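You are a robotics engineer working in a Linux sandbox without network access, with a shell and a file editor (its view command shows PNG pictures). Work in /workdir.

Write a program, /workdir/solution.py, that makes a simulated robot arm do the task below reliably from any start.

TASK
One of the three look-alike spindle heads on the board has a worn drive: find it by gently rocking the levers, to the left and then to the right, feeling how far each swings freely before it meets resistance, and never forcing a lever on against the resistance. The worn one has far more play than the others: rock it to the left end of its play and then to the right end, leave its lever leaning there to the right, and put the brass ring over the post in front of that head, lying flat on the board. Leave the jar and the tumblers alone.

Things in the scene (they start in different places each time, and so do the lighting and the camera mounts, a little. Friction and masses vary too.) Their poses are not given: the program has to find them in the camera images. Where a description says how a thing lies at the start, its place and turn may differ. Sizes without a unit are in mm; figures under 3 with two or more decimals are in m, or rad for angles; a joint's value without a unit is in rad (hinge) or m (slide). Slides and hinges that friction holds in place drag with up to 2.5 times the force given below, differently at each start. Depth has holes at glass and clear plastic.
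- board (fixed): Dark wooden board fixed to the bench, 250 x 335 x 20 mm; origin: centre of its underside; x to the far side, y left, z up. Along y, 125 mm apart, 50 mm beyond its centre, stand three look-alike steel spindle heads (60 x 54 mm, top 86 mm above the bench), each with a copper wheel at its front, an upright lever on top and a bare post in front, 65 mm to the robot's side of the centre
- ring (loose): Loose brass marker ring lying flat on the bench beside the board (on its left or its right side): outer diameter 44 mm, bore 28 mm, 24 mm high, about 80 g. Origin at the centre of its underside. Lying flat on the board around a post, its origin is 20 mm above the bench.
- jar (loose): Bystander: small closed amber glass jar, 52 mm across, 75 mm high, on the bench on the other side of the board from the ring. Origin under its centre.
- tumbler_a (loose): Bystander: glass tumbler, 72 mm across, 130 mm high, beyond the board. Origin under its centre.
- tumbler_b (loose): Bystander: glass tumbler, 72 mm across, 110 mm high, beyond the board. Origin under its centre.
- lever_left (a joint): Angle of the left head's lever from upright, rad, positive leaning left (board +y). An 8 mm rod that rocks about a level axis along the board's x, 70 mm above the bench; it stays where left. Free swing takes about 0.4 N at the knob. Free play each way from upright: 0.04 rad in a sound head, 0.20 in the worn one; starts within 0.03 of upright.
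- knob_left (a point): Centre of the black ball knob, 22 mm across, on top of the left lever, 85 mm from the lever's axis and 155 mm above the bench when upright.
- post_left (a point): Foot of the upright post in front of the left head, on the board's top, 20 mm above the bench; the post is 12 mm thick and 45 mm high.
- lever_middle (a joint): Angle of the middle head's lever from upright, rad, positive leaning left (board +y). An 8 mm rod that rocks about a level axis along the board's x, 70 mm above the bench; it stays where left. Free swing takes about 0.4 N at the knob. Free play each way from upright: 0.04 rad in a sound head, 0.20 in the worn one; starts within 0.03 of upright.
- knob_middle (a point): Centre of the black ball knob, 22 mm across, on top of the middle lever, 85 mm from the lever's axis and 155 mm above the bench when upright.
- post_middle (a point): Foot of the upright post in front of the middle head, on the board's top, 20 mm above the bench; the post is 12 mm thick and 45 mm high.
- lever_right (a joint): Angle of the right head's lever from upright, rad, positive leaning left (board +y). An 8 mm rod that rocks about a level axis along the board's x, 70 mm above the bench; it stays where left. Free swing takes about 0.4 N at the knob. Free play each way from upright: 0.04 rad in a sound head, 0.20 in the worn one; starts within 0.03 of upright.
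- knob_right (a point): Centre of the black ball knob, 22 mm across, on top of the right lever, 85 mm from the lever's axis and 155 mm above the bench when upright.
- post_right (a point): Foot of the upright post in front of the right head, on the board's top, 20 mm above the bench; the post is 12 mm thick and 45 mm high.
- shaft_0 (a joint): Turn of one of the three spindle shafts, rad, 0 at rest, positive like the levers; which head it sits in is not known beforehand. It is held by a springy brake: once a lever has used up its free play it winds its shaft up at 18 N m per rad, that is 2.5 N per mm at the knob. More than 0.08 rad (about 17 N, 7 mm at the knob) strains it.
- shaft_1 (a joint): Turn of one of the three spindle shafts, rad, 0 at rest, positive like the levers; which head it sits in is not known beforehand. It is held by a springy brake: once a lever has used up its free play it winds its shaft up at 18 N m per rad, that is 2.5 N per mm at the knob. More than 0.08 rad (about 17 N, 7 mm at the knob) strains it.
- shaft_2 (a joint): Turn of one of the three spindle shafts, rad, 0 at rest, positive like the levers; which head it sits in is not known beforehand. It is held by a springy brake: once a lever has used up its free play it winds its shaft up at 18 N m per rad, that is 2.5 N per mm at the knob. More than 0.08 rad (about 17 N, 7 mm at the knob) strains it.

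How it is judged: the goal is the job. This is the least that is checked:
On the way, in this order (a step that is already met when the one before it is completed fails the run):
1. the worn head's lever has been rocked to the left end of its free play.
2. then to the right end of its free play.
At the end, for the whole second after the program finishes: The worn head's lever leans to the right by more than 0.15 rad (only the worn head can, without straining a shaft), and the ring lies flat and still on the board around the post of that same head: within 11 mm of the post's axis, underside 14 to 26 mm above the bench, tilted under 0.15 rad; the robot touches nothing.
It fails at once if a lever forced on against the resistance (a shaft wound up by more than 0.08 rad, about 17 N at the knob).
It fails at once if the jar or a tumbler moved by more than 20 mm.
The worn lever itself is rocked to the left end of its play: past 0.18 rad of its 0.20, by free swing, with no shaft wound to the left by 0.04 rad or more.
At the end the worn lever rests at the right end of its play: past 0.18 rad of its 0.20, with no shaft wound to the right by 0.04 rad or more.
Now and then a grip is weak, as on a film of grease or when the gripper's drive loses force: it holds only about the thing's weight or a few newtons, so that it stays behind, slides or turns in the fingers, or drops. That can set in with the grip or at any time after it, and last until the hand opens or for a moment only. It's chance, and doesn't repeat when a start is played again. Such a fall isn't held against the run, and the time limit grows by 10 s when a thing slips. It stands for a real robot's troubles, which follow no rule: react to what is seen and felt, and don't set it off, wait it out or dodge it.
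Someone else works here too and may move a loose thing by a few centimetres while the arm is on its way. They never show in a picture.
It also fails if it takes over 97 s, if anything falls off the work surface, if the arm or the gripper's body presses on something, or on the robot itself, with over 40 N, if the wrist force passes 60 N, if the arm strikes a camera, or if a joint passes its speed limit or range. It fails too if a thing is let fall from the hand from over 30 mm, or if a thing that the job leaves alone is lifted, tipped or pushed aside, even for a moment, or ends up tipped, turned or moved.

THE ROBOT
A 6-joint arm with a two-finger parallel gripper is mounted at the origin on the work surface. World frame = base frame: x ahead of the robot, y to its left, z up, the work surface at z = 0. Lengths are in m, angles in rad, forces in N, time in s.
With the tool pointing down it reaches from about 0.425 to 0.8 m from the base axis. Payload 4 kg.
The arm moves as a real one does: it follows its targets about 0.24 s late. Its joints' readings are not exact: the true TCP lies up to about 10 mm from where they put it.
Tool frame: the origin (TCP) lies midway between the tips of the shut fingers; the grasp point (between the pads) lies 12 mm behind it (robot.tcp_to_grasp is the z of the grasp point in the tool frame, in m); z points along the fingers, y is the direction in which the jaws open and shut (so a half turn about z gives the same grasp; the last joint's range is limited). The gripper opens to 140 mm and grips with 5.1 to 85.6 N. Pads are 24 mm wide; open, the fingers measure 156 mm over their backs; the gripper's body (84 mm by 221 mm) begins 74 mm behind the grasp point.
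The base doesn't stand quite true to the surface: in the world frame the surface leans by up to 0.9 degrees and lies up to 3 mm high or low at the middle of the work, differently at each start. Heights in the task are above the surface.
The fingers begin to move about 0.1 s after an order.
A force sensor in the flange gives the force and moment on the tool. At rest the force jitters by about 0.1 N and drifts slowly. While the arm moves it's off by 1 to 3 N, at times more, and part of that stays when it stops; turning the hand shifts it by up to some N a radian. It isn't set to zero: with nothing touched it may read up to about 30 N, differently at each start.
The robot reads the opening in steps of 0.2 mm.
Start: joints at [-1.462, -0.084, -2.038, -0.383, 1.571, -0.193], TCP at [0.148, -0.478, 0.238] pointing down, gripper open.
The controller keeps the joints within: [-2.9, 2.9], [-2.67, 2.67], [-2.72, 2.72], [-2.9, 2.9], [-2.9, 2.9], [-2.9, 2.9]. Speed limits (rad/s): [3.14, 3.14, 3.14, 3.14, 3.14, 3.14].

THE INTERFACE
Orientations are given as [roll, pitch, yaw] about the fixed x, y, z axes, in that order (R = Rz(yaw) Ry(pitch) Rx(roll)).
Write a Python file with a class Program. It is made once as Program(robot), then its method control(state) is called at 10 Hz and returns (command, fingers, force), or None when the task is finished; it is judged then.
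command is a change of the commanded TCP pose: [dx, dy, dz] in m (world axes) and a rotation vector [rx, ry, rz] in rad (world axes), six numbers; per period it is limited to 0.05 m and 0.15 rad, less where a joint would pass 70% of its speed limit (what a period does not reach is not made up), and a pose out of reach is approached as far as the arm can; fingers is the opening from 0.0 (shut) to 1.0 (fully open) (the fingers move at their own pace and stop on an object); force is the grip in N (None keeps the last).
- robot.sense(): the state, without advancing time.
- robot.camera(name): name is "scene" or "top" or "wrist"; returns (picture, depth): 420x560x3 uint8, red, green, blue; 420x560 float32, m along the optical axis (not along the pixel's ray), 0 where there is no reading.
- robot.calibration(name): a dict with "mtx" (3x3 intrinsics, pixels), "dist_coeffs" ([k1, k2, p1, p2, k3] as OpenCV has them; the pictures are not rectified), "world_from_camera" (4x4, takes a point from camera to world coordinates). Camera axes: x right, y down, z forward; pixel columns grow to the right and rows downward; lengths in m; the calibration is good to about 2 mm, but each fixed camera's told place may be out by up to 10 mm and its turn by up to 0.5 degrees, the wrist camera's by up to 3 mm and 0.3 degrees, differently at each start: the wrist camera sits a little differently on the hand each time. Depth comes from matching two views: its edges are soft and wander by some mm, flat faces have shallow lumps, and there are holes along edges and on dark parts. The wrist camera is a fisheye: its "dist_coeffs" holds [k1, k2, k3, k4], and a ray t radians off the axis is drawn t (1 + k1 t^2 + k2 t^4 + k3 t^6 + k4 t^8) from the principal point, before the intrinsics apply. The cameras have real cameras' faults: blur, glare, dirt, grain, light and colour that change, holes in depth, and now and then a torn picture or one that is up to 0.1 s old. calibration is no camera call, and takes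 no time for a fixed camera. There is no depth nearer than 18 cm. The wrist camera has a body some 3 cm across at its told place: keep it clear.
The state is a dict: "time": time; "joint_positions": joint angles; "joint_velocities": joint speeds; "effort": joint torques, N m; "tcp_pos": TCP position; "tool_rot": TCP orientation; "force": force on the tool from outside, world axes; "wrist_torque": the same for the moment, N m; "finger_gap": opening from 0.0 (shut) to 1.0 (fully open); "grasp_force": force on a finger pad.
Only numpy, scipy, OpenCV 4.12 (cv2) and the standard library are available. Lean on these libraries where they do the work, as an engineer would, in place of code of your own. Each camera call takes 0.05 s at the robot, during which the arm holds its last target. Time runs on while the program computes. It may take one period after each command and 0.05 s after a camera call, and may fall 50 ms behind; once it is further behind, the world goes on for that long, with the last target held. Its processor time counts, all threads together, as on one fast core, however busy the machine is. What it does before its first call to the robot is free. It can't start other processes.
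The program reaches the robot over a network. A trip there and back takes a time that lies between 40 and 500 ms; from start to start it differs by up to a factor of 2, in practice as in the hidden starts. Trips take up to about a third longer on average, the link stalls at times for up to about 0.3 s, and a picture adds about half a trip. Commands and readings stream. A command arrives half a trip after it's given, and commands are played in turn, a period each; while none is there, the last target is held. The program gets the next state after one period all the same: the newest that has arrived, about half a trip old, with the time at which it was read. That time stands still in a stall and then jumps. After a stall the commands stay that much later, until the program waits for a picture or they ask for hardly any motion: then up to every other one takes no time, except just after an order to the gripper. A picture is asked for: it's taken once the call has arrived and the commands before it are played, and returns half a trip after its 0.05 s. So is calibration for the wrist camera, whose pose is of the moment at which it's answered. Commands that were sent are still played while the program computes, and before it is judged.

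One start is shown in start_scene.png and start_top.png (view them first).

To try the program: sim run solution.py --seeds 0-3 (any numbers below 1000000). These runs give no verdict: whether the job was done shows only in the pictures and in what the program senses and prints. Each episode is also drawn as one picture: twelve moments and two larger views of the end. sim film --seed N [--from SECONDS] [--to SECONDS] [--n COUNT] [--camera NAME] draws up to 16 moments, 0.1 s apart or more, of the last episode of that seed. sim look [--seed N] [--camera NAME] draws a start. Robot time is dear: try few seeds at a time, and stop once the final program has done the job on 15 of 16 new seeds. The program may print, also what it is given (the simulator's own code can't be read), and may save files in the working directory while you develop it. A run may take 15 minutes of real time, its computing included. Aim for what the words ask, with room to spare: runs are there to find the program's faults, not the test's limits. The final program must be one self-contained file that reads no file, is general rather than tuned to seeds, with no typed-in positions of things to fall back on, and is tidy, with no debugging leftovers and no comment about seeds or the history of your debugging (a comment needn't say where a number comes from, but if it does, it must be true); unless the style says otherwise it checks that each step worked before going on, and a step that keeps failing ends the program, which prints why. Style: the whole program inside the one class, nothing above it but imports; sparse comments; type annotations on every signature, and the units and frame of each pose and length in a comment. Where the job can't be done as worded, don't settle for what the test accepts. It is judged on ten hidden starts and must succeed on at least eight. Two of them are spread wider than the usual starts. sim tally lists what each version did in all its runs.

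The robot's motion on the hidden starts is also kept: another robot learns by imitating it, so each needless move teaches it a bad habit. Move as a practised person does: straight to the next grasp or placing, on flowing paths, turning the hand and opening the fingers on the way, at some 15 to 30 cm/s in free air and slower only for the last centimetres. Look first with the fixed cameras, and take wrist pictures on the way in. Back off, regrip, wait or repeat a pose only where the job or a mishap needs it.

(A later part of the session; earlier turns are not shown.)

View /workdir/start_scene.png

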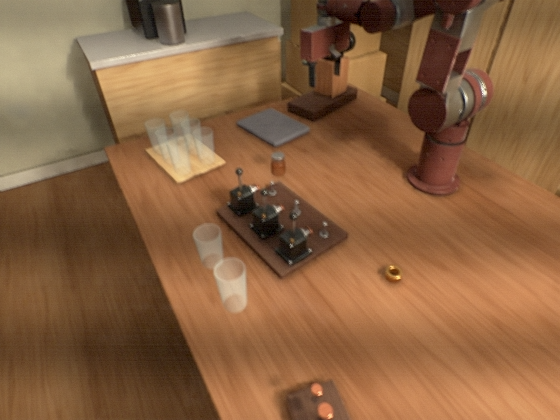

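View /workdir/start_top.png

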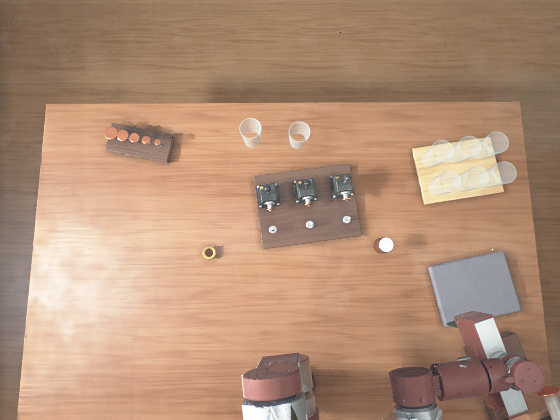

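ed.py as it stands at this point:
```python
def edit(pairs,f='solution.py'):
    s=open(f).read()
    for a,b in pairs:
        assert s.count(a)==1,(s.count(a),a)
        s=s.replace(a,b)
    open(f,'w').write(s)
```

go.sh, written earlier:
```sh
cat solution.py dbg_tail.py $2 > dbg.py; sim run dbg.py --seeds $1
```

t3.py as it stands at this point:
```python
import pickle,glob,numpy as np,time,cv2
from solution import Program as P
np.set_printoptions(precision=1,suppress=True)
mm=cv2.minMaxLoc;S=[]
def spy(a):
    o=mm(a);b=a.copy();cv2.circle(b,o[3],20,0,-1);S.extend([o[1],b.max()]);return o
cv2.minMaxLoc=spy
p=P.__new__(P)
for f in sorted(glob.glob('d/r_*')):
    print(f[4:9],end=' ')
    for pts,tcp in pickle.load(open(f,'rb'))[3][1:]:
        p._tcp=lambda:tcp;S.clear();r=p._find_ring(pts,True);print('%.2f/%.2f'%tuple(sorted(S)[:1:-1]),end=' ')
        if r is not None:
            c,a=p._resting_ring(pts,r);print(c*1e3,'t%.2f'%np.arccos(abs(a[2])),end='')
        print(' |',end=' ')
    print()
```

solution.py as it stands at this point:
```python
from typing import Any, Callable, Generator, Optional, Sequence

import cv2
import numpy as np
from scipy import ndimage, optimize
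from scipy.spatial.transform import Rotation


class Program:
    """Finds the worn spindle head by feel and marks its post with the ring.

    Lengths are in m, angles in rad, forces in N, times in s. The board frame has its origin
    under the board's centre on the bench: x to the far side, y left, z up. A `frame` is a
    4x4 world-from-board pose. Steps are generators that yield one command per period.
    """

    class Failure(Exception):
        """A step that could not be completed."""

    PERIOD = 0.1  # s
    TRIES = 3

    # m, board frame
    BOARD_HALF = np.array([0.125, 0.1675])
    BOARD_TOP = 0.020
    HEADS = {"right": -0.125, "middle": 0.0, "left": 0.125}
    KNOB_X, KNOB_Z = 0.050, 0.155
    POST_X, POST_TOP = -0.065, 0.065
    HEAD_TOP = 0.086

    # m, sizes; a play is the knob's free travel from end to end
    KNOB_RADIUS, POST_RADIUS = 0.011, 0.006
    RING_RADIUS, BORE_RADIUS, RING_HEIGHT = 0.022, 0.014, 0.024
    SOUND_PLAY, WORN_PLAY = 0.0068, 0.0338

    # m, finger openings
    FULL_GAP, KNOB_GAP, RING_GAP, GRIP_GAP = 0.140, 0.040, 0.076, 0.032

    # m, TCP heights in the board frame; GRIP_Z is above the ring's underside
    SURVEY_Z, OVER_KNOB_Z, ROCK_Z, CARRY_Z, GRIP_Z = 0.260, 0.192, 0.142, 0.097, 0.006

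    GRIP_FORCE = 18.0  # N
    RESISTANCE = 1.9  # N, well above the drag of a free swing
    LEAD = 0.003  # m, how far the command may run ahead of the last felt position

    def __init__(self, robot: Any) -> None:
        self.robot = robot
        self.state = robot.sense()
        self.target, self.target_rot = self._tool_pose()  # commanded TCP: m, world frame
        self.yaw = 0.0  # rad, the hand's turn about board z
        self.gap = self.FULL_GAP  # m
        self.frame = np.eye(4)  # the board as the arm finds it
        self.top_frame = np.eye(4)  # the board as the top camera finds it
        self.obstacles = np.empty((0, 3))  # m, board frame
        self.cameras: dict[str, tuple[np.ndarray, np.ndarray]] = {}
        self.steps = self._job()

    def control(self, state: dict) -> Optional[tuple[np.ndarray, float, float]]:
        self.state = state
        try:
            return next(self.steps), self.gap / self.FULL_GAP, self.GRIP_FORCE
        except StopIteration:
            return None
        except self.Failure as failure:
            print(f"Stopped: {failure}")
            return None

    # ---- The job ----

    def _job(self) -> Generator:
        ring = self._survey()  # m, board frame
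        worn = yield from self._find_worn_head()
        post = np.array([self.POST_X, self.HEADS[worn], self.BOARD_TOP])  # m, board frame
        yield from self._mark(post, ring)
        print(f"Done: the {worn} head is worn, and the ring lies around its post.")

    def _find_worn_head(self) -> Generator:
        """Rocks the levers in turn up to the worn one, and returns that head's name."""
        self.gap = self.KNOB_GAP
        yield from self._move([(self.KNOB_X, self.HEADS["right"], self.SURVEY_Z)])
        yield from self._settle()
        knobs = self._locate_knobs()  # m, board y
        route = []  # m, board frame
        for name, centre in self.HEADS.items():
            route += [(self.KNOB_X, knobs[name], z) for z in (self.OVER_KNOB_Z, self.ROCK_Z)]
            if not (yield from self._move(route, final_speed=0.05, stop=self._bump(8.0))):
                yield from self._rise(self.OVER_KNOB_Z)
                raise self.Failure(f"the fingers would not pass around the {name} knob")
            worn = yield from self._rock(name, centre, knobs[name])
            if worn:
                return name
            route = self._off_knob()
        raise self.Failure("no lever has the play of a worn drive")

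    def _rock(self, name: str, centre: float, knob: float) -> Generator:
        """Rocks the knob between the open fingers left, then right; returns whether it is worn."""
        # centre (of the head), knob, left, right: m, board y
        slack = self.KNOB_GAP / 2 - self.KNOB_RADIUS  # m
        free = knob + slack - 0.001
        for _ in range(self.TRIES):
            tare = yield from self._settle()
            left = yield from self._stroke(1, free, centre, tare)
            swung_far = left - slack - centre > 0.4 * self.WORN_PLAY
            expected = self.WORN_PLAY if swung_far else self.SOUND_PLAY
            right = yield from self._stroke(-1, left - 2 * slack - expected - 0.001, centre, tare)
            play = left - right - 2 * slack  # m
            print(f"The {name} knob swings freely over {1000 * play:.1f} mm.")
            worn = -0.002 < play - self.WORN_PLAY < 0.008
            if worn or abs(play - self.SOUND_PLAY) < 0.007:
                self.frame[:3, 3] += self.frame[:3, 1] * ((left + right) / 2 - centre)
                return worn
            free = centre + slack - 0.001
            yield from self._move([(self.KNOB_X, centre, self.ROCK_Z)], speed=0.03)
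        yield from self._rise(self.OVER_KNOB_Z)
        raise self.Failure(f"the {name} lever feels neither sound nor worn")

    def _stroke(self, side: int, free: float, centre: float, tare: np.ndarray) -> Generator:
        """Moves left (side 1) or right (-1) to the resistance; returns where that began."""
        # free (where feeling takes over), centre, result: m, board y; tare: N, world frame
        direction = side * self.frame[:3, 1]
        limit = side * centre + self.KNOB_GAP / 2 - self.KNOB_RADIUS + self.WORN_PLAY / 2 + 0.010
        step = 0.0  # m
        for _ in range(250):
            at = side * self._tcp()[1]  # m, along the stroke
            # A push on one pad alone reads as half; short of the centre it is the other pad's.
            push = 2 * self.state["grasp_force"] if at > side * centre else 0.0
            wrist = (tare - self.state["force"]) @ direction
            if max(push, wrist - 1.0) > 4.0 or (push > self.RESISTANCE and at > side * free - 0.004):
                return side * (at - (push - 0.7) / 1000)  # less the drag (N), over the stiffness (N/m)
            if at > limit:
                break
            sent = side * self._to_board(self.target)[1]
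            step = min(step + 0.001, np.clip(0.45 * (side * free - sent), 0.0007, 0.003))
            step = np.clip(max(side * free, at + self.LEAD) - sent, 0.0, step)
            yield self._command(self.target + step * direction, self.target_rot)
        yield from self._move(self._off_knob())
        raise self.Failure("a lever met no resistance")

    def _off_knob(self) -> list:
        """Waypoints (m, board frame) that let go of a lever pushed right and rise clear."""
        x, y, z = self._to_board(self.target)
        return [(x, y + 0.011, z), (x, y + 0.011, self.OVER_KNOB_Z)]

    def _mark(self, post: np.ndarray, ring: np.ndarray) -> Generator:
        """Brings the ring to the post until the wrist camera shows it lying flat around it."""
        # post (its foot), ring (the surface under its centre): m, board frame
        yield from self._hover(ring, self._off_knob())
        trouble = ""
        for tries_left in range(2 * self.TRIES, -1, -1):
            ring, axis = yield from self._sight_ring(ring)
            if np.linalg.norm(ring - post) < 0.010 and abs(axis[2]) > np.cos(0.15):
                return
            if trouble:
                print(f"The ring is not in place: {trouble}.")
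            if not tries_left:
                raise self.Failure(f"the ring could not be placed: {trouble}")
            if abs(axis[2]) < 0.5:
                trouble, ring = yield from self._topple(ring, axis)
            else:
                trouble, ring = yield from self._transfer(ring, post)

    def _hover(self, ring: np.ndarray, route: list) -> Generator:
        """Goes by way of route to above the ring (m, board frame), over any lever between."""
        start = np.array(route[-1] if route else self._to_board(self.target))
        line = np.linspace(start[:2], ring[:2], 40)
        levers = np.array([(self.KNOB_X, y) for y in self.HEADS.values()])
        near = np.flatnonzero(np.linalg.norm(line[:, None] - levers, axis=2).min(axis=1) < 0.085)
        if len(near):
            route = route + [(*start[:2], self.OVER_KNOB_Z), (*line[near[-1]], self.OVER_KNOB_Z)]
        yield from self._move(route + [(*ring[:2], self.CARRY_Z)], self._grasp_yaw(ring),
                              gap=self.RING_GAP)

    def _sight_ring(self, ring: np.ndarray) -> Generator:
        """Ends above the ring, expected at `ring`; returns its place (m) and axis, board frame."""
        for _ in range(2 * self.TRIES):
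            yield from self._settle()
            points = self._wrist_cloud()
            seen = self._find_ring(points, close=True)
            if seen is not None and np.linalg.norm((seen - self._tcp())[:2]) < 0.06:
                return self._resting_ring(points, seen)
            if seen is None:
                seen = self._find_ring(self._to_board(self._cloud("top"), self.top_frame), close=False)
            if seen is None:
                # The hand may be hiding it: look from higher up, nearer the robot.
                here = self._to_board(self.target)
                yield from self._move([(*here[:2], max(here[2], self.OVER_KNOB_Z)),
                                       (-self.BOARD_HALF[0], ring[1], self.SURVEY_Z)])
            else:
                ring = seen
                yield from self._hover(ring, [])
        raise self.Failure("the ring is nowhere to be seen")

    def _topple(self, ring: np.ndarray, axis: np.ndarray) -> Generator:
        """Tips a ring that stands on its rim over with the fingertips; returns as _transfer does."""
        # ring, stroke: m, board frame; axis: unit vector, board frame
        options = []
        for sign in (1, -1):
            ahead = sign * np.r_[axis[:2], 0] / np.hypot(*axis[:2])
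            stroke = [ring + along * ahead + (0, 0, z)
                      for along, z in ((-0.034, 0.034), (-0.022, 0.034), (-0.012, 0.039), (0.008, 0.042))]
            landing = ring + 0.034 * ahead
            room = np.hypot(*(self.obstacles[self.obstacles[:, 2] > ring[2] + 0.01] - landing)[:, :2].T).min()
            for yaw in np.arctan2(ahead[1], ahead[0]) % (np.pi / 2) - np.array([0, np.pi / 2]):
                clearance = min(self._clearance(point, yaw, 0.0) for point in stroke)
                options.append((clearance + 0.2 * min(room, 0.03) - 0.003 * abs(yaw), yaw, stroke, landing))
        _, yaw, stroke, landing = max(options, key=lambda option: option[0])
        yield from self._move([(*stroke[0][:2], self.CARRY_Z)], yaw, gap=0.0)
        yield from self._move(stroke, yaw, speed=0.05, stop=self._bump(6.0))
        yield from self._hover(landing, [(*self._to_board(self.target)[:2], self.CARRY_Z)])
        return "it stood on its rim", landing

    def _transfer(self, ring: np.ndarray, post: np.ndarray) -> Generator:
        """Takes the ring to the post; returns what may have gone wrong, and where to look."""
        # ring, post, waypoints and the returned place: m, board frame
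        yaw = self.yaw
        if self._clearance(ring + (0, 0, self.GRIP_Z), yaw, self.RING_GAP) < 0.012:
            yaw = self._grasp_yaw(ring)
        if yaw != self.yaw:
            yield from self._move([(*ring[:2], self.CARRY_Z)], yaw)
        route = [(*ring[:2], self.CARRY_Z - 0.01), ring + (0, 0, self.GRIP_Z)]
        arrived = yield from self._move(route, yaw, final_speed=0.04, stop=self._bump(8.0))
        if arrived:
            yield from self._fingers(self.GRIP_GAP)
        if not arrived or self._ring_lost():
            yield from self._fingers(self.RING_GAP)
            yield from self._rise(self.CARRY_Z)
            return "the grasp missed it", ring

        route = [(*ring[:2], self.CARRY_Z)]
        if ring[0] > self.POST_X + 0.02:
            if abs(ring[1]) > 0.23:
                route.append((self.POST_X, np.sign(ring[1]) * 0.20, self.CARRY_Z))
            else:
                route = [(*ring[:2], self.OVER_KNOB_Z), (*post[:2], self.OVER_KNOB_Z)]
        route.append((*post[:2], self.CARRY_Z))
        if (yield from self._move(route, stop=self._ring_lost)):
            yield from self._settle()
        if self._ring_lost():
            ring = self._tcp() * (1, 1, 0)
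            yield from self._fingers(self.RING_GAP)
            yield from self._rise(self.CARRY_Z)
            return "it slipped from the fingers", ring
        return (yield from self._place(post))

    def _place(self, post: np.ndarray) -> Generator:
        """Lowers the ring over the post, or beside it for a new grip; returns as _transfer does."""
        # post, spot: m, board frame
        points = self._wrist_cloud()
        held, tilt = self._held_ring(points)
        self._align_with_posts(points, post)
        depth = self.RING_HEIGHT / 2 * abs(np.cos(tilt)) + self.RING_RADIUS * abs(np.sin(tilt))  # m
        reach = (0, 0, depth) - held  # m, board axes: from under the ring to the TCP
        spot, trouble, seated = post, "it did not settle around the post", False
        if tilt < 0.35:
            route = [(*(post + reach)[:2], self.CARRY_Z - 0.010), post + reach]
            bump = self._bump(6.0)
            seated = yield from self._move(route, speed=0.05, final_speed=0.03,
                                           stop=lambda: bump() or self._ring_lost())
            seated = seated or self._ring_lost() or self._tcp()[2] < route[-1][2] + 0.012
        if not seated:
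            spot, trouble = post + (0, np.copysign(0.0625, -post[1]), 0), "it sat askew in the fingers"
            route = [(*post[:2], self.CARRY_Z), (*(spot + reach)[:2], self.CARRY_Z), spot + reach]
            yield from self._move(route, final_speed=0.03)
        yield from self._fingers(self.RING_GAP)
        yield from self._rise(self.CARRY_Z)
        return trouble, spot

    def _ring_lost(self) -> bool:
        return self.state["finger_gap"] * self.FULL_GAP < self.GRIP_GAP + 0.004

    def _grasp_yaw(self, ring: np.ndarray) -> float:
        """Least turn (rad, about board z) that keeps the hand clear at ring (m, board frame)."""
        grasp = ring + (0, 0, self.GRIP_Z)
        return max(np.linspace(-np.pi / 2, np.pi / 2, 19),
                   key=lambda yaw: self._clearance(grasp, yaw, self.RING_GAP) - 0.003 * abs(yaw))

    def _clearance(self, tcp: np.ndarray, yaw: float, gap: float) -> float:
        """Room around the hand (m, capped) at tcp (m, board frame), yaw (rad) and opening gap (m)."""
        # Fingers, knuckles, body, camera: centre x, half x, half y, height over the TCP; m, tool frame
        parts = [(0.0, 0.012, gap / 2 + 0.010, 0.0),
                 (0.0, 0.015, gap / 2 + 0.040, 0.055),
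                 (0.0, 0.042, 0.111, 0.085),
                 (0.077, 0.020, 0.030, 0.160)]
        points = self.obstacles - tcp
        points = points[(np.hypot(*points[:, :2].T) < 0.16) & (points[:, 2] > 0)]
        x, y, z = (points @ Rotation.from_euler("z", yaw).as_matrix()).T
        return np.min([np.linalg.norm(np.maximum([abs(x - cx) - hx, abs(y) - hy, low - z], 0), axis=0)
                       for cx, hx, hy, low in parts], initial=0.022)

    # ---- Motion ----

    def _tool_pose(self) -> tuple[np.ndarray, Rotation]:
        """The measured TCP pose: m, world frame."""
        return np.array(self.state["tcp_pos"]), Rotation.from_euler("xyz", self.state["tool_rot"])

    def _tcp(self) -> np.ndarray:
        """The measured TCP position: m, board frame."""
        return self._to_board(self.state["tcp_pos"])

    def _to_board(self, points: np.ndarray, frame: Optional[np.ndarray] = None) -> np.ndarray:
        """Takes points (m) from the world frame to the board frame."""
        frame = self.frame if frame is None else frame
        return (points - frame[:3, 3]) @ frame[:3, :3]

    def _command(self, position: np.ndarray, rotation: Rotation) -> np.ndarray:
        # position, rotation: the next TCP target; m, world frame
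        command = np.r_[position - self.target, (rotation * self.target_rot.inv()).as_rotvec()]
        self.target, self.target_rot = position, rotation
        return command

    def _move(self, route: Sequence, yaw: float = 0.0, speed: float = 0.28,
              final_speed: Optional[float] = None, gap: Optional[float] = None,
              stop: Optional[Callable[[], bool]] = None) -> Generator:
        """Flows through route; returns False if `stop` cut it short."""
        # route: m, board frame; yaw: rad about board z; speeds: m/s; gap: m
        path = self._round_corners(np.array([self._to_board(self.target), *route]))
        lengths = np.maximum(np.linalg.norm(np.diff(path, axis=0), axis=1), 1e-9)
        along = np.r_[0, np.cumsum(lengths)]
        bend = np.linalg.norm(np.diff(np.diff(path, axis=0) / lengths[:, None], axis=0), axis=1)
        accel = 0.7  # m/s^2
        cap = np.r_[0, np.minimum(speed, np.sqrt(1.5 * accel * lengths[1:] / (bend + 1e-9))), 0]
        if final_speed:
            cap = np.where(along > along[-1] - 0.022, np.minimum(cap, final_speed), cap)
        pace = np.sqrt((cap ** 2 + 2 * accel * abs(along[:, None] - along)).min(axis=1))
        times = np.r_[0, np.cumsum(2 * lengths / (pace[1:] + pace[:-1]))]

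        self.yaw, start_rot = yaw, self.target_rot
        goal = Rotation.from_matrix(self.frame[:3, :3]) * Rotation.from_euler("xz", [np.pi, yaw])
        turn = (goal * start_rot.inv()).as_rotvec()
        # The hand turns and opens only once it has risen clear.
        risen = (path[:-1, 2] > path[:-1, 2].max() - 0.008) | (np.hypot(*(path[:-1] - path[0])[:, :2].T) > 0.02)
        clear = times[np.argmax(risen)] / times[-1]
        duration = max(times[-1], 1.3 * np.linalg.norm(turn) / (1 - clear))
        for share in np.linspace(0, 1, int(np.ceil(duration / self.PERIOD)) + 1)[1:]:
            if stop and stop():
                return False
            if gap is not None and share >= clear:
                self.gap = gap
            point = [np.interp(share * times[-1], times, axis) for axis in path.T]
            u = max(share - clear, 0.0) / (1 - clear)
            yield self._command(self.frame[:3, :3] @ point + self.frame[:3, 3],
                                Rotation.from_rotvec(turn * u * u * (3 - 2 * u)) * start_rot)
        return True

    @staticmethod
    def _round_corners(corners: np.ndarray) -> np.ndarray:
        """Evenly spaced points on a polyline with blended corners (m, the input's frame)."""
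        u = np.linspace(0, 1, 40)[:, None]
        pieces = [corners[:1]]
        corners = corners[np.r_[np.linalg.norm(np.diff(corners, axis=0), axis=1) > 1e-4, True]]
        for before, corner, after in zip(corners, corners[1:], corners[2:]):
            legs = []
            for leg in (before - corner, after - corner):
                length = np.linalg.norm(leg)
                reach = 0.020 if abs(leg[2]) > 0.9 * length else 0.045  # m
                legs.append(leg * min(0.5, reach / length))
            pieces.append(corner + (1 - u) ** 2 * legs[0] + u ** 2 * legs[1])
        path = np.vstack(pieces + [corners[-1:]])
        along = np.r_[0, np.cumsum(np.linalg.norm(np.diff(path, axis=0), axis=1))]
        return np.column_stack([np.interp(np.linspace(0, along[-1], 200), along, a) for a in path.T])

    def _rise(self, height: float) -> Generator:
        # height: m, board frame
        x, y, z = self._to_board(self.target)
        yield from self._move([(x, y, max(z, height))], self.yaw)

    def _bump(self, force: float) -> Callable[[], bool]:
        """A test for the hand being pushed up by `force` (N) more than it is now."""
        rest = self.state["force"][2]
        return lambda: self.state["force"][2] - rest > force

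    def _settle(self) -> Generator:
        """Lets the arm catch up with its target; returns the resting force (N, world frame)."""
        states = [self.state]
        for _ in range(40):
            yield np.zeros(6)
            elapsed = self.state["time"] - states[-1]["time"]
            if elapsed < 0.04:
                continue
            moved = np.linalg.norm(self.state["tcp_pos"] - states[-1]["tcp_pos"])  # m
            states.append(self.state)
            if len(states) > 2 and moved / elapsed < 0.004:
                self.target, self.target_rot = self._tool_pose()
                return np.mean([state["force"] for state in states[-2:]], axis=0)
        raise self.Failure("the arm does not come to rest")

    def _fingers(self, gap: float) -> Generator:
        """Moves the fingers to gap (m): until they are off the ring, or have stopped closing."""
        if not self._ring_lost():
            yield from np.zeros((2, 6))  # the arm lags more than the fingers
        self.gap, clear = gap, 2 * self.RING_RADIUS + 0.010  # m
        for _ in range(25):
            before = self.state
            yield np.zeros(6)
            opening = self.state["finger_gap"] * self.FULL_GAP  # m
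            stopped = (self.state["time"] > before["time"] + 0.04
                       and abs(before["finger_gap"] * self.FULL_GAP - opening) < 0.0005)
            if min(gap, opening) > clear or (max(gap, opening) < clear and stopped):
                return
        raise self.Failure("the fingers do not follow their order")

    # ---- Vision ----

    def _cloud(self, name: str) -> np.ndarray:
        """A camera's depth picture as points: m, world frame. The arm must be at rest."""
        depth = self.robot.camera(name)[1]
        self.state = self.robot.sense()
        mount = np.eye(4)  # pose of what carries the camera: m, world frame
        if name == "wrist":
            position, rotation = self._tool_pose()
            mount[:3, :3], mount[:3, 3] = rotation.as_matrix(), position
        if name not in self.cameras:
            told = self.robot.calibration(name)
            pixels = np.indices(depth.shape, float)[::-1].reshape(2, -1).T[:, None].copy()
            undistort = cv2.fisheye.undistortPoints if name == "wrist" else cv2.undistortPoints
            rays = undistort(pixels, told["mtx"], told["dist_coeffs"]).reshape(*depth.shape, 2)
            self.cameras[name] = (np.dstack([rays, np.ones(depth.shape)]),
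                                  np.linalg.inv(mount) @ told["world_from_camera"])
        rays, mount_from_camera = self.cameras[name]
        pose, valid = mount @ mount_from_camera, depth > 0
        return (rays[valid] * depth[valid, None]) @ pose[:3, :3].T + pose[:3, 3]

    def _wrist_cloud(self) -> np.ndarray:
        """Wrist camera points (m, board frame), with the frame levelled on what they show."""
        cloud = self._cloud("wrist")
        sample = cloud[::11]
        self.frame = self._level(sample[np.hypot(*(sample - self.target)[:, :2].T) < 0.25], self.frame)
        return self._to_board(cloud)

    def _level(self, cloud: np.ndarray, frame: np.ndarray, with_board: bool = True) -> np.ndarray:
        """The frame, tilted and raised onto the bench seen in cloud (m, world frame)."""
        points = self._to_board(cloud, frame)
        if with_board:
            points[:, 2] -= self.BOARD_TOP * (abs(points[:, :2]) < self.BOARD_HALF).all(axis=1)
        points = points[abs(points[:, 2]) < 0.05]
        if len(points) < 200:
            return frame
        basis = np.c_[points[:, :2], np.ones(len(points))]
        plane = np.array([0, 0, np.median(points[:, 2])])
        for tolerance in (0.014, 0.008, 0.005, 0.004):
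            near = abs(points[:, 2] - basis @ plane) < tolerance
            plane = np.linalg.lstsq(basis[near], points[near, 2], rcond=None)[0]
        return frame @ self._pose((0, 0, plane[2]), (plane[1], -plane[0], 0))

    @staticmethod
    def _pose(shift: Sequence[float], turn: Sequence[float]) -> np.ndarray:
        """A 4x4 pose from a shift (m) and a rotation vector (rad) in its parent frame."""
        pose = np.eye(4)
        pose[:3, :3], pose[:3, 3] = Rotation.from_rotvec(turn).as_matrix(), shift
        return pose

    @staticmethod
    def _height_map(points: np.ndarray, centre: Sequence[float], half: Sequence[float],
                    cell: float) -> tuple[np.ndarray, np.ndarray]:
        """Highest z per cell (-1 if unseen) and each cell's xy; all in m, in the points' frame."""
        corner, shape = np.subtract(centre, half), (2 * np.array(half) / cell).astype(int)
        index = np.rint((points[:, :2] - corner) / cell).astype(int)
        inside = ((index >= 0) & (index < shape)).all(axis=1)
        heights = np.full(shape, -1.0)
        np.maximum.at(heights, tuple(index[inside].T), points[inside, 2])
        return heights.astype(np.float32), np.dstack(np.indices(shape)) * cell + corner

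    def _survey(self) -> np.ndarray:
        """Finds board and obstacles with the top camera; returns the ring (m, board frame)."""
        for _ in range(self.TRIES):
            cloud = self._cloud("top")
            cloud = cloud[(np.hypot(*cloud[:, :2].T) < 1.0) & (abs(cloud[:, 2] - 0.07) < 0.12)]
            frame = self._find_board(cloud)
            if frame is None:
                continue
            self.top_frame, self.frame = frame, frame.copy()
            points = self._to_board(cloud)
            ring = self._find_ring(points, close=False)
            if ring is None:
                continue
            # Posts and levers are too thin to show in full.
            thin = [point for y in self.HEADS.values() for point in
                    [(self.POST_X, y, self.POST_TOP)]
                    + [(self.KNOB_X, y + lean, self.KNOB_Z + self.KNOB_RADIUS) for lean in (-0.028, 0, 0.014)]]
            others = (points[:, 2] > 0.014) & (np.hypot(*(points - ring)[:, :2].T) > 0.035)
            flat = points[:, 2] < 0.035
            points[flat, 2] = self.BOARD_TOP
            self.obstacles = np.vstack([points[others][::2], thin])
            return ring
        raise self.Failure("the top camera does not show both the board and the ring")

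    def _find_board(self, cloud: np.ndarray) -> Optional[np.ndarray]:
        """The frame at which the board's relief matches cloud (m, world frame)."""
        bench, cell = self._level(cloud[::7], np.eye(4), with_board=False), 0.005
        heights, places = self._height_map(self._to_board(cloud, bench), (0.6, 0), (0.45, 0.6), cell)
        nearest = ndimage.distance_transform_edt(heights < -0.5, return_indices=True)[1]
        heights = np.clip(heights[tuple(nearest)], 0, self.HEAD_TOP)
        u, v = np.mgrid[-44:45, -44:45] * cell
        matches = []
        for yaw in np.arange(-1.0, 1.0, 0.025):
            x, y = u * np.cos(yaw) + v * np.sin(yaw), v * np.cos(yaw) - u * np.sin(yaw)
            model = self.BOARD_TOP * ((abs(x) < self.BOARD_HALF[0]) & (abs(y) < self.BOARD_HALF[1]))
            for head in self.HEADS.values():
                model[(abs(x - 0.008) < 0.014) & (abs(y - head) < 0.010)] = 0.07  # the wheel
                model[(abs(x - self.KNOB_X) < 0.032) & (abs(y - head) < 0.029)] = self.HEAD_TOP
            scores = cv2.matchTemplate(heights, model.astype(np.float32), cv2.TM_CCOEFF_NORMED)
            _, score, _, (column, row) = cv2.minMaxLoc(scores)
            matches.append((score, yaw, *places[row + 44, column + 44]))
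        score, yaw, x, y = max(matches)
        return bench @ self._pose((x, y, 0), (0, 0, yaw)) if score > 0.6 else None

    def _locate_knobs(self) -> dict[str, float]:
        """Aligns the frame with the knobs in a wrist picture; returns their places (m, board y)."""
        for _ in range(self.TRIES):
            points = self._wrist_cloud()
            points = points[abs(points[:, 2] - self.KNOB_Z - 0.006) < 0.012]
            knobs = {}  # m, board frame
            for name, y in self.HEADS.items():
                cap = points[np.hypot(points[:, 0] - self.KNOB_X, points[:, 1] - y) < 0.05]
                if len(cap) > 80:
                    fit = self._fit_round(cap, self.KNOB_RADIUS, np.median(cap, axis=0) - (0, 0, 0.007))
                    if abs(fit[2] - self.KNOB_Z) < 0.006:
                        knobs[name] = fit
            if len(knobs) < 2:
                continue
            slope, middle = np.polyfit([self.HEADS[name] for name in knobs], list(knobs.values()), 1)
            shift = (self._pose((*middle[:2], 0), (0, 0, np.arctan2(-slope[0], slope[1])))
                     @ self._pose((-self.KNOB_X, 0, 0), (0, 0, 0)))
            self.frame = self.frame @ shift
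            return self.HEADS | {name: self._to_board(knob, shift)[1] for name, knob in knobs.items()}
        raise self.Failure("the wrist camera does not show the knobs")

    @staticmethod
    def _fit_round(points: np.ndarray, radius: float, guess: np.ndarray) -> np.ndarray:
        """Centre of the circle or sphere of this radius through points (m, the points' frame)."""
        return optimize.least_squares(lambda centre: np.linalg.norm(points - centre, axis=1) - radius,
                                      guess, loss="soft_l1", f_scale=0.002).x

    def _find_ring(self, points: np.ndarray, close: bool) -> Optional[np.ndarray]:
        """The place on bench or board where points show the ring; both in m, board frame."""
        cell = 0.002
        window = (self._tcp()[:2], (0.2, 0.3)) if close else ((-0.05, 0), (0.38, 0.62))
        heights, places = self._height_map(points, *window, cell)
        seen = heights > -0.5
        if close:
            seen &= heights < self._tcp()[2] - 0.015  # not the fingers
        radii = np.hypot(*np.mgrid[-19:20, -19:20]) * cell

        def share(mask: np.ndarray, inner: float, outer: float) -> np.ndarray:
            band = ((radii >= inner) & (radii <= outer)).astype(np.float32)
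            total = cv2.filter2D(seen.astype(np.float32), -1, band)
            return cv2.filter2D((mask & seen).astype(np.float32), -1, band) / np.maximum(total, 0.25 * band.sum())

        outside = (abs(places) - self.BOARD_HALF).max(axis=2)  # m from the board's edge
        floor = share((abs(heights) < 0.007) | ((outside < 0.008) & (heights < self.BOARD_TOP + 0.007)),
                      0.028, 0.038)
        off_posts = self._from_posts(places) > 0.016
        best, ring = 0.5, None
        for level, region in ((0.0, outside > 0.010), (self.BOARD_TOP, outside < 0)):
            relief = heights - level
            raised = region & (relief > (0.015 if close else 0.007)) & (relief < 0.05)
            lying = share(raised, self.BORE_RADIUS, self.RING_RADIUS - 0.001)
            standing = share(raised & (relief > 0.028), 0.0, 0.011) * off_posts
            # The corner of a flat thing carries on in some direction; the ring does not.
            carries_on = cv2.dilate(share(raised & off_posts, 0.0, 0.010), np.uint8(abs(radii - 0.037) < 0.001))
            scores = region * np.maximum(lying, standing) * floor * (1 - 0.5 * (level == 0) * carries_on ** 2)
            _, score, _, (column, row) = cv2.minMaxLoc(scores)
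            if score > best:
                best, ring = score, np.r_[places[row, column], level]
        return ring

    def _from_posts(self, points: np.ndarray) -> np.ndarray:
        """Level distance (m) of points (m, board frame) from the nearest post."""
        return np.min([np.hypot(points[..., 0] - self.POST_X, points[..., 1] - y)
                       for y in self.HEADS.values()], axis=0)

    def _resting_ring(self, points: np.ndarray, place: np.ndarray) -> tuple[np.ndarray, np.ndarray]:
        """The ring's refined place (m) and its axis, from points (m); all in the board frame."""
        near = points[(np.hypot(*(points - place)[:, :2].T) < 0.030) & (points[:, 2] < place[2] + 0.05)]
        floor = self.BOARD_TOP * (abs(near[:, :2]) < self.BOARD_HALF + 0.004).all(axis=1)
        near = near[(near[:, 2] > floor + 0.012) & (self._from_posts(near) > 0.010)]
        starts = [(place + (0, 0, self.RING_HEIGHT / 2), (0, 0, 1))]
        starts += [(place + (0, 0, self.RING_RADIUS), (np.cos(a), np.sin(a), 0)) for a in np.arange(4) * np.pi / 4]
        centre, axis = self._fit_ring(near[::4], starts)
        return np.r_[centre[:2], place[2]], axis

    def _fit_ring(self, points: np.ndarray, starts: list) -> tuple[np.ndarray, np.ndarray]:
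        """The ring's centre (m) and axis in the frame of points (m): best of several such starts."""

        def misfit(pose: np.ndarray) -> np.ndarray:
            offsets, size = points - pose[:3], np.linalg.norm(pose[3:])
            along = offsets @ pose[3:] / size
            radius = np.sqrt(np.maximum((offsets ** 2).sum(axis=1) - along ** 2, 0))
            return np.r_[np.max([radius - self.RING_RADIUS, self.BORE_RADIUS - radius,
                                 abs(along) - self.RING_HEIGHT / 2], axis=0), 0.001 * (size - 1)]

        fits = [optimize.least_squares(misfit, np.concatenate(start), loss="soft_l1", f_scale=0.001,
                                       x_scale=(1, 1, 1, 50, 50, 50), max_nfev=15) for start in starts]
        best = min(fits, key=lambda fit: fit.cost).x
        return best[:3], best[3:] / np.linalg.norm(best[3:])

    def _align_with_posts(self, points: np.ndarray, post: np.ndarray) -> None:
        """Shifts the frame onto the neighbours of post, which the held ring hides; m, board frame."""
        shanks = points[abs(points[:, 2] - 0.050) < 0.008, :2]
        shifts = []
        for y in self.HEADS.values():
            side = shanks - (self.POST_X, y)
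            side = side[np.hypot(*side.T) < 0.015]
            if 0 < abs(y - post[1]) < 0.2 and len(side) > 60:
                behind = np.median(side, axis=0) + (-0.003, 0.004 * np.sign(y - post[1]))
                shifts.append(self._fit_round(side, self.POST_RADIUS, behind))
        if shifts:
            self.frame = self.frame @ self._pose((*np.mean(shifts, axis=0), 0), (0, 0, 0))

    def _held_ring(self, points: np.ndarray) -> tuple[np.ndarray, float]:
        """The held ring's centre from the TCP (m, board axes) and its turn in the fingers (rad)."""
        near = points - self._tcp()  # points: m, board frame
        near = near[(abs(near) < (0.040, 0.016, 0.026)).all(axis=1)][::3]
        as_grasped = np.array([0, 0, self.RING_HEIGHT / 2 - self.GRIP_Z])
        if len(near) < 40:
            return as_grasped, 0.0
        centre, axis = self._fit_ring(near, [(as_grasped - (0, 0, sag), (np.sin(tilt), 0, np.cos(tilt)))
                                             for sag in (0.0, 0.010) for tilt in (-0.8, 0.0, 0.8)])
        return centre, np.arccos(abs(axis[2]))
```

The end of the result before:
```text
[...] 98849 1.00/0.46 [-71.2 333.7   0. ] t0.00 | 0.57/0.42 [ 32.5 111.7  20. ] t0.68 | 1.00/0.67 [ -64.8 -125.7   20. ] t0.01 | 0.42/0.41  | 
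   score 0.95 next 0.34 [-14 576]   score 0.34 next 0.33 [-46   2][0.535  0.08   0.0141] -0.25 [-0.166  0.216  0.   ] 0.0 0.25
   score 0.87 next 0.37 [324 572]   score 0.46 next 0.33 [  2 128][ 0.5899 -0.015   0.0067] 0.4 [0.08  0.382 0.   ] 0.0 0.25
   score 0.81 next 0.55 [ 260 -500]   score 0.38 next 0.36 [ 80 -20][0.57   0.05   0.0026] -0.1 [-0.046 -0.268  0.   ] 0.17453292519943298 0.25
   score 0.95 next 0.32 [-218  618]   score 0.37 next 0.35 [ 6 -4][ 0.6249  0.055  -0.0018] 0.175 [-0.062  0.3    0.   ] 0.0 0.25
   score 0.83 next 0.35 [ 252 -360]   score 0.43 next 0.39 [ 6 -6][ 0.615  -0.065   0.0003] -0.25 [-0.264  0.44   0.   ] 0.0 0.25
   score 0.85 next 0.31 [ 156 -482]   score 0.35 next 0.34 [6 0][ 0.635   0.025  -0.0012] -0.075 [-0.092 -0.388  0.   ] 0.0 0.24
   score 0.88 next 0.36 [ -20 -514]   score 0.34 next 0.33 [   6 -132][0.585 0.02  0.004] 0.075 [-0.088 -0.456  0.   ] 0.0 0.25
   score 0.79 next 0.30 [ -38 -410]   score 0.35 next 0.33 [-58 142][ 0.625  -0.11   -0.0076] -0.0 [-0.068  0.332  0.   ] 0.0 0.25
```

```bash
cd /workdir; python3 - <<'E'
from ed import edit
edit([
("(self._tcp()[:2], (0.2, 0.3))","(self._tcp()[:2], (0.16, 0.19))"),
("""        best, ring = 0.5, None
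        for level, region in ((0.0, outside > 0.010), (self.BOARD_TOP, outside < 0)):
""","""        on_heads = np.any([(abs(places - (self.KNOB_X, y)) < (0.05, 0.04)).all(axis=2)
                           for y in self.HEADS.values()], axis=0)
        trust = 1 - 1.5 * close * np.linalg.norm(places - window[0], axis=2)
        best, ring = 0.5, None
        for level, region in ((0.0, outside > 0.010), (self.BOARD_TOP, (outside < 0) & ~on_heads)):
"""),
("cv2.minMaxLoc(scores)\n            if score > best","cv2.minMaxLoc(scores * trust)\n            if score > best"),
("""                return self._resting_ring(points, seen)
            if seen is None:
                seen =""","""                if pose := self._resting_ring(points, seen):
                    return pose
                seen = None
            if seen is None:
                seen ="""),
("place: np.ndarray) -> tuple[np.ndarray, np.ndarray]:","place: np.ndarray) -> Optional[tuple[np.ndarray, np.ndarray]]:"),
("""        centre, axis = self._fit_ring(near[::4], starts)
        return np.r_[centre[:2], place[2]], axis
""","""        fit = self._fit_ring(near[::4], starts)
        return (np.r_[fit[0][:2], place[2]], fit[1]) if fit else None
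"""),
("starts: list) -> tuple[np.ndarray, np.ndarray]:","starts: list) -> Optional[tuple[np.ndarray, np.ndarray]]:"),
('''best of several such starts."""

''','''best of several such starts."""
        if len(points) < 40:
            return None

'''),
("""        return best[:3], best[3:]""","""        if np.median(abs(misfit(best))) > 0.0015:
            return None
        return best[:3], best[3:]"""),
("""        if len(near) < 40:
            return as_grasped, 0.0
        centre, axis = self._fit_ring(near, [(as_grasped - (0, 0, sag), (np.sin(tilt), 0, np.cos(tilt)))
                                             for sag in (0.0, 0.010) for tilt in (-0.8, 0.0, 0.8)])
        return centre, np.arccos(abs(axis[2]))
""","""        fit = self._fit_ring(near, [(as_grasped - (0, 0, sag), (np.sin(tilt), 0, np.cos(tilt)))
                                    for sag in (0.0, 0.010) for tilt in (-0.8, 0.0, 0.8)])
        return (fit[0], np.arccos(abs(fit[1][2]))) if fit else (as_grasped, 0.0)
"""),
])
edit([("c,a=p._resting_ring(pts,r);print(c*1e3,'t%.2f'%np.arccos(abs(a[2])),end='')","o=p._resting_ring(pts,r);print(r*1e3,'REJ' if o is None else 't%.2f'%np.arccos(abs(o[1][2])),'m%.2f'%(M[-1]*1e3),end='')"),
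("p=P.__new__(P)","p=P.__new__(P);M=[0];md=np.median\ndef med(*a,**k):\n    M.append(md(*a,**k));return M[-1]\nnp.median=med"),
("        p._tcp=","        if tcp[2]>.2: continue\n        p._tcp=")],'t3.py')
E
OMP_NUM_THREADS=1 python3 t3.py; bash go.sh 27-34 inj.py | grep -v -e drawn -e printed -e peakN
```

```text
01810 0.96/0.20 [ -24.2 -276.3    0. ] t0.01 m0.47 | 0.24/0.17  | 1.00/0.15 [ -64.7 -124.4   20. ] t0.01 m0.47 | 
07629 0.98/0.20 [-154.1  226.8    0. ] t0.00 m0.45 | 1.00/0.22 [-152.2  224.4    0. ] t0.00 m0.48 | 0.26/0.26  | 1.00/0.38 [-65.    0.4  20. ] t0.00 m0.43 | 
21691 0.97/0.17 [-104.4 -455.     0. ] t0.00 m0.47 | 0.38/0.18  | 0.99/0.19 [ -64.9 -123.5   20. ] t0.00 m0.41 | 
27316 0.99/0.21 [-201.9 -188.2    0. ] t0.01 m0.44 | 0.82/0.23 [ -91.4 -112.7   20. ] t0.02 m0.41 | 0.27/0.23  | 1.00/0.18 [ -66.2 -125.1   20. ] t0.00 m0.42 | 
31979 0.93/0.16 [-265.8 -130.2    0. ] t0.01 m0.38 | 0.33/0.30  | 0.99/0.18 [-187.8   91.9    0. ] t0.01 m0.47 | 0.31/0.23  | 0.99/0.31 [-65.6 125.   20. ] t0.00 m0.44 | 
38189 0.99/0.17 [ -59.8 -245.9    0. ] t0.02 m0.45 | 0.97/0.18 [ -72.9 -119.    20. ] t0.01 m0.44 | 
43973 0.99/0.14 [-129.2  399.3    0. ] t0.01 m0.48 | 0.59/0.15 [-124.3  369.     0. ] t0.01 m0.44 | 0.99/0.18 [-124.4  374.8    0. ] t0.00 m0.46 | 0.29/0.18  | 0.99/0.16 [ -66.3 -124.    20. ] t0.01 m0.49 | 
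47845 0.99/0.31 [-55.9 305.1   0. ] t0.01 m0.42 | 0.27/0.23  | 0.99/0.19 [ -66.7 -125.6   20. ] t0.00 m0.49 | 
49947 0.93/0.05 [ 70.2 402.6   0. ] t0.01 m0.48 | 0.30/0.28  | 0.99/0.25 [-64.3  -0.7  20. ] t0.01 m0.42 | 
60533 0.98/0.25 [-175.8  475.6    0. ] t0.01 m0.44 | 0.49/0.18  | 0.99/0.18 [-140.4  285.8    0. ] t0.00 m0.46 | 0.34/0.21  | 1.00/0.37 [-66.4 124.7  20. ] t0.01 m0.42 | 
63137 0.99/0.28 [ -24.2 -290.3    0. ] t0.01 m0.45 | 0.98/0.25 [ -26.  -287.4    0. ] t0.00 m0.45 | 0.23/0.21  | 1.00/0.21 [ -65.6 -124.7   20. ] t0.00 m0.42 | 
64836 0.97/0.18 [ -62.2 -244.3    0. ] t0.00 m0.47 | 0.22/0.17  | 1.00/0.18 [ -66.2 -125.9   20. ] t0.00 m0.45 | 
66715 0.99/0.17 [-166.4  219.     0. ] t0.01 m0.48 | 0.33/0.29  | 0.99/0.32 [-66.4 125.3  20. ] t0.01 m0.45 | 
75980 0.95/0.15 [-196.  -212.2    0. ] t0.00 m0.43 | 0.17/0.17  | 0.99/0.16 [-185.9 -200.     0. ] t0.00 m0.44 | 0.33/0.16  | 1.00/0.19 [ -66.5 -124.6   20. ] t0.01 m0.44 | 
78795 0.90/0.14 [-209.8 -240.1    0. ] t0.01 m0.46 | 0.28/0.24  | 0.29/0.17  | 1.00/0.20 [-164.3 -102.4    0. ] t1.56 m0.43 | 0.23/0.17  | 1.00/0.16 [-164.1 -102.4    0. ] t1.55 m0.46 | 
88625 0.96/0.11 [-171.6  421.4    0. ] t0.00 m0.48 | 0.58/0.23 [-145.5  327.3    0. ] t0.02 m0.43 | 0.99/0.16 [-148.9  330.4    0. ] t0.01 m0.42 | 0.31/0.17  | 0.99/0.31 [-64.8 125.1  20. ] t0.00 m0.44 | 
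92638 0.97/0.17 [-254.5  449.3    0. ] t0.01 m0.49 | 0.27/0.23  | 1.00/0.28 [-64.6  -1.4  20. ] t0.00 m0.42 | 
97831 0.99/0.08 [ -96.4 -394.5    0. ] t0.00 m0.44 | 0.32/0.25  | 1.00/0.27 [-65.9 125.6  20. ] t0.01 m0.44 | 
98849 0.99/0.15 [-70. 333.   0.] t0.00 m0.49 | 0.30/0.18  | 1.00/0.16 [ -66.5 -125.6   20. ] t0.01 m0.45 | 
seed 27: ran (42.18 s, 1.12 s of it while the program computed)
  peaks (forces smoothed over 0.04 s; joint_speed as a share of its limit): {'wrist_N': 26.18, 'joint_speed': 0.25}; upsets: ['ring was moved 32 mm at 2.0 s']
      [0.2] ring {'close': False} [-180. -264.    0.]
      [8.0] ring {'close': True} [-212.1 -238.2    0. ]
      [8.0] rest [-209.5 -240.9    0. ] tilt 0.01
      [11.7] inject [-182.1 -194.4   93.6]
      [11.8] inject [-167.2 -169.9   95.3]
      [14.3] ring {'close': True} None
      [14.6] ring {'close': False} [-158. -102.    0.]
      [16.9] ring {'close': True} [-158.1 -102.3    0. ]
      [16.9] rest [-157.1 -100.3    0. ] tilt 1.57
    The ring is not in place: it slipped from the fingers.
      [21.5] ring {'close': True} [-191.4 -102.     0. ]
      [21.5] rest [-188.8 -101.7    0. ] tilt 1.57
    The ring is not in place: it stood on its rim.
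      [26.3] ring {'close': True} [-223.1 -103.1    0. ]
      [26.3] rest [-220.2 -102.9    0. ] tilt 1.56
    The ring is not in place: it stood on its rim.
      [30.9] ring {'close': True} [-205.4 -104.8    0. ]
      [30.9] rest [-201.5 -102.5    0. ] tilt 1.55
    The ring is not in place: it stood on its rim.
      [35.8] ring {'close': True} [-169.3 -105.     0. ]
      [35.8] rest [-170.7 -102.2    0. ] tilt 1.57
    The ring is not in place: it stood on its rim.
      [40.6] ring {'close': True} [-204.3 -102.     0. ]
      [40.6] rest [-201.4 -102.     0. ] tilt 1.57
    The ring is not in place: it stood on its rim.
    Stopped: the ring could not be placed: it stood on its rim
    d/r_78795.pkl
seed 28: ran (24.91 s, 0.66 s of it while the program computed)
  peaks (forces smoothed over 0.04 s; joint_speed as a share of its limit): {'wrist_N': 3.22, 'joint_speed': 0.22}
      [0.1] ring {'close': False} [-190. -300.    0.]
      [7.4] ring {'close': True} [-191.9 -300.2    0. ]
      [7.4] rest [-191.6 -299.3    0. ] tilt 0.00
      [10.0] inject [-192.6 -298.9   16.7]
      [10.1] inject [-192.2 -299.1   27.7]
      [11.8] ring {'close': True} [-187.7 -314.6    0. ]
      [13.8] ring {'close': True} [-187.7 -312.4    0. ]
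      [13.8] rest [-186.8 -312.6    0. ] tilt 0.01
    The ring is not in place: it slipped from the fingers.
      [19.4] held [-0.2  1.7  4.4] tilt 0.05
      [23.5] ring {'close': True} [-66.8 125.7  20. ]
      [23.5] rest [-64.9 124.9  20. ] tilt 0.01
    Done: the left head is worn, and the ring lies around its post.
    d/r_92586.pkl
seed 29: ran (24.91 s, 0.8 s of it while the program computed)
  peaks (forces smoothed over 0.04 s; joint_speed as a share of its limit): {'wrist_N': 3.84, 'joint_speed': 0.27}
      [0.1] ring {'close': False} [-196. -216.    0.]
      [7.2] ring {'close': True} [-199.9 -212.2    0. ]
      [7.2] rest [-200.8 -212.8    0. ] tilt 0.00
      [10.0] inject [-201.3 -212.6   30.1]
      [10.1] inject [-201.  -212.8   48.2]
      [12.0] ring {'close': True} None
      [12.2] ring {'close': False} [-192. -180.    0.]
      [14.4] ring {'close': True} [-194.  -179.8    0. ]
      [14.4] rest [-193.7 -179.7    0. ] tilt 0.01
    The ring is not in place: it slipped from the fingers.
      [19.3] held [ 0.2 -0.4  3.6] tilt 0.05
      [23.4] ring {'close': True} [-64.9   0.9  20. ]
      [23.4] rest [-64.9   0.6  20. ] tilt 0.01
    Done: the middle head is worn, and the ring lies around its post.
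    d/r_87746.pkl
seed 30: ran (25.73 s, 0.59 s of it while the program computed)
  peaks (forces smoothed over 0.04 s; joint_speed as a share of its limit): {'wrist_N': 2.61, 'joint_speed': 0.18}
      [0.2] ring {'close': False} [-100.  416.    0.]
      [8.1] ring {'close': True} [-103.6  421.7    0. ]
      [8.1] rest [-103.4  421.8    0. ] tilt 0.01
      [10.6] inject [-104.5  421.6   12.3]
      [10.7] inject [-103.9  421.8   20.4]
      [12.5] ring {'close': True} [-100.8  435.7    0. ]
      [14.6] ring {'close': True} [-98.8 435.4   0. ]
      [14.6] rest [-98.  434.2   0. ] tilt 0.01
    The ring is not in place: it slipped from the fingers.
      [20.0] held [-0.6 -0.2  4.6] tilt 0.03
      [24.3] ring {'close': True} [-64.4 124.8  20. ]
      [24.3] rest [-64.4 125.   20. ] tilt 0.00
    Done: the left head is worn, and the ring lies around its post.
    d/r_88381.pkl
seed 31: ran (25.39 s, 0.6 s of it while the program computed)
  peaks (forces smoothed over 0.04 s; joint_speed as a share of its limit): {'wrist_N': 2.96, 'joint_speed': 0.4}; upsets: ['ring was moved 18 mm at 5.3 s']
      [0.2] ring {'close': False} [ -76. -300.    0.]
      [7.0] ring {'close': True} [ -83.8 -281.9    0. ]
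      [7.0] rest [ -82.4 -282.1    0. ] tilt 0.00
      [10.8] inject [ -76.9 -175.4   96.7]
      [10.8] inject [ -75.7 -148.1   97. ]
      [12.7] ring {'close': True} [-79.2 -50.1  20. ]
      [15.0] ring {'close': True} [-79.  -49.9  20. ]
      [15.0] rest [-75.9 -49.6  20. ] tilt 0.01
    The ring is not in place: it slipped from the fingers.
      [19.4] held [ 0.4 -2.1  4.7] tilt 0.02
      [23.9] ring {'close': True} [-65.4 125.6  20. ]
      [23.9] rest [-65.  125.2  20. ] tilt 0.00
    Done: the left head is worn, and the ring lies around its post.
    d/r_52486.pkl
seed 32: ran (34.42 s, 0.66 s of it while the program computed)
  peaks (forces smoothed over 0.04 s; joint_speed as a share of its limit): {'wrist_N': 2.78, 'joint_speed': 0.47}
      [0.2] ring {'close': False} [-184.  416.    0.]
      [8.8] ring {'close': True} [-181.6  417.6    0. ]
      [8.8] rest [-180.   416.7    0. ] tilt 0.01
      [12.5] inject [-156.7  313.4   97.6]
      [12.6] inject [-150.6  285.2   98. ]
      [14.6] ring {'close': True} [-132.9  193.6    0. ]
      [16.9] ring {'close': True} [-130.7  197.5    0. ]
      [16.9] rest [-130.5  196.8    0. ] tilt 0.01
    The ring is not in place: it slipped from the fingers.
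      [22.0] ring {'close': True} [-131.8  198.1    0. ]
      [22.0] rest [-131.4  196.4    0. ] tilt 0.00
    The ring is not in place: it slipped from the fingers.
      [28.5] held [0.4 0.3 3.9] tilt 0.02
      [32.9] ring {'close': True} [ -65.3 -125.8   20. ]
      [32.9] rest [ -65.3 -125.5   20. ] tilt 0.00
    Done: the right head is worn, and the ring lies around its post.
    d/r_15337.pkl
seed 33: ran (24.87 s, 0.57 s of it while the program computed)
  peaks (forces smoothed over 0.04 s; joint_speed as a share of its limit): {'wrist_N': 3.48, 'joint_speed': 0.25}; upsets: ['ring was moved 18 mm at 5.9 s']
      [0.2] ring {'close': False} [-194. -232.    0.]
      [7.5] ring {'close': True} [-175.9 -234.1    0. ]
      [7.5] rest [-175.6 -234.1    0. ] tilt 0.01
      [10.3] inject [-175.9 -234.1   43.3]
      [10.4] inject [-175.4 -233.9   60.1]
      [12.2] ring {'close': True} [-165.7 -237.2    0. ]
      [14.4] ring {'close': True} [-165.7 -237.1    0. ]
      [14.4] rest [-164.4 -236.8    0. ] tilt 0.00
    The ring is not in place: it slipped from the fingers.
      [19.3] held [ 0.1 -0.2  4. ] tilt 0.04
      [23.4] ring {'close': True} [-65.    0.7  20. ]
      [23.4] rest [-64.9   1.   20. ] tilt 0.01
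    Done: the middle head is worn, and the ring lies around its post.
    d/r_97610.pkl
seed 34: ran (25.23 s, 0.77 s of it while the program computed)
  peaks (forces smoothed over 0.04 s; joint_speed as a share of its limit): {'wrist_N': 5.54, 'joint_speed': 0.25}
      [0.2] ring {'close': False} [-252. -258.    0.]
      [7.8] ring {'close': True} [-254.  -256.3    0. ]
      [7.8] rest [-254.2 -255.5    0. ] tilt 0.02
      [10.3] inject [-255.1 -255.    11.8]
      [10.5] inject [-254.8 -255.4   28.2]
      [12.2] ring {'close': True} None
      [12.4] ring {'close': False} [-252. -262.    0.]
      [14.6] ring {'close': True} [-255.9 -261.9    0. ]
      [14.6] rest [-255.2 -262.7    0. ] tilt 0.01
    The ring is not in place: it slipped from the fingers.
      [19.7] held [0.  1.1 4.2] tilt 0.04
      [23.8] ring {'close': True} [ -64.9 -125.9   20. ]
      [23.8] rest [ -64.9 -125.1   20. ] tilt 0.01
    Done: the right head is worn, and the ring lies around its post.
    d/r_00111.pkl
8 run
```

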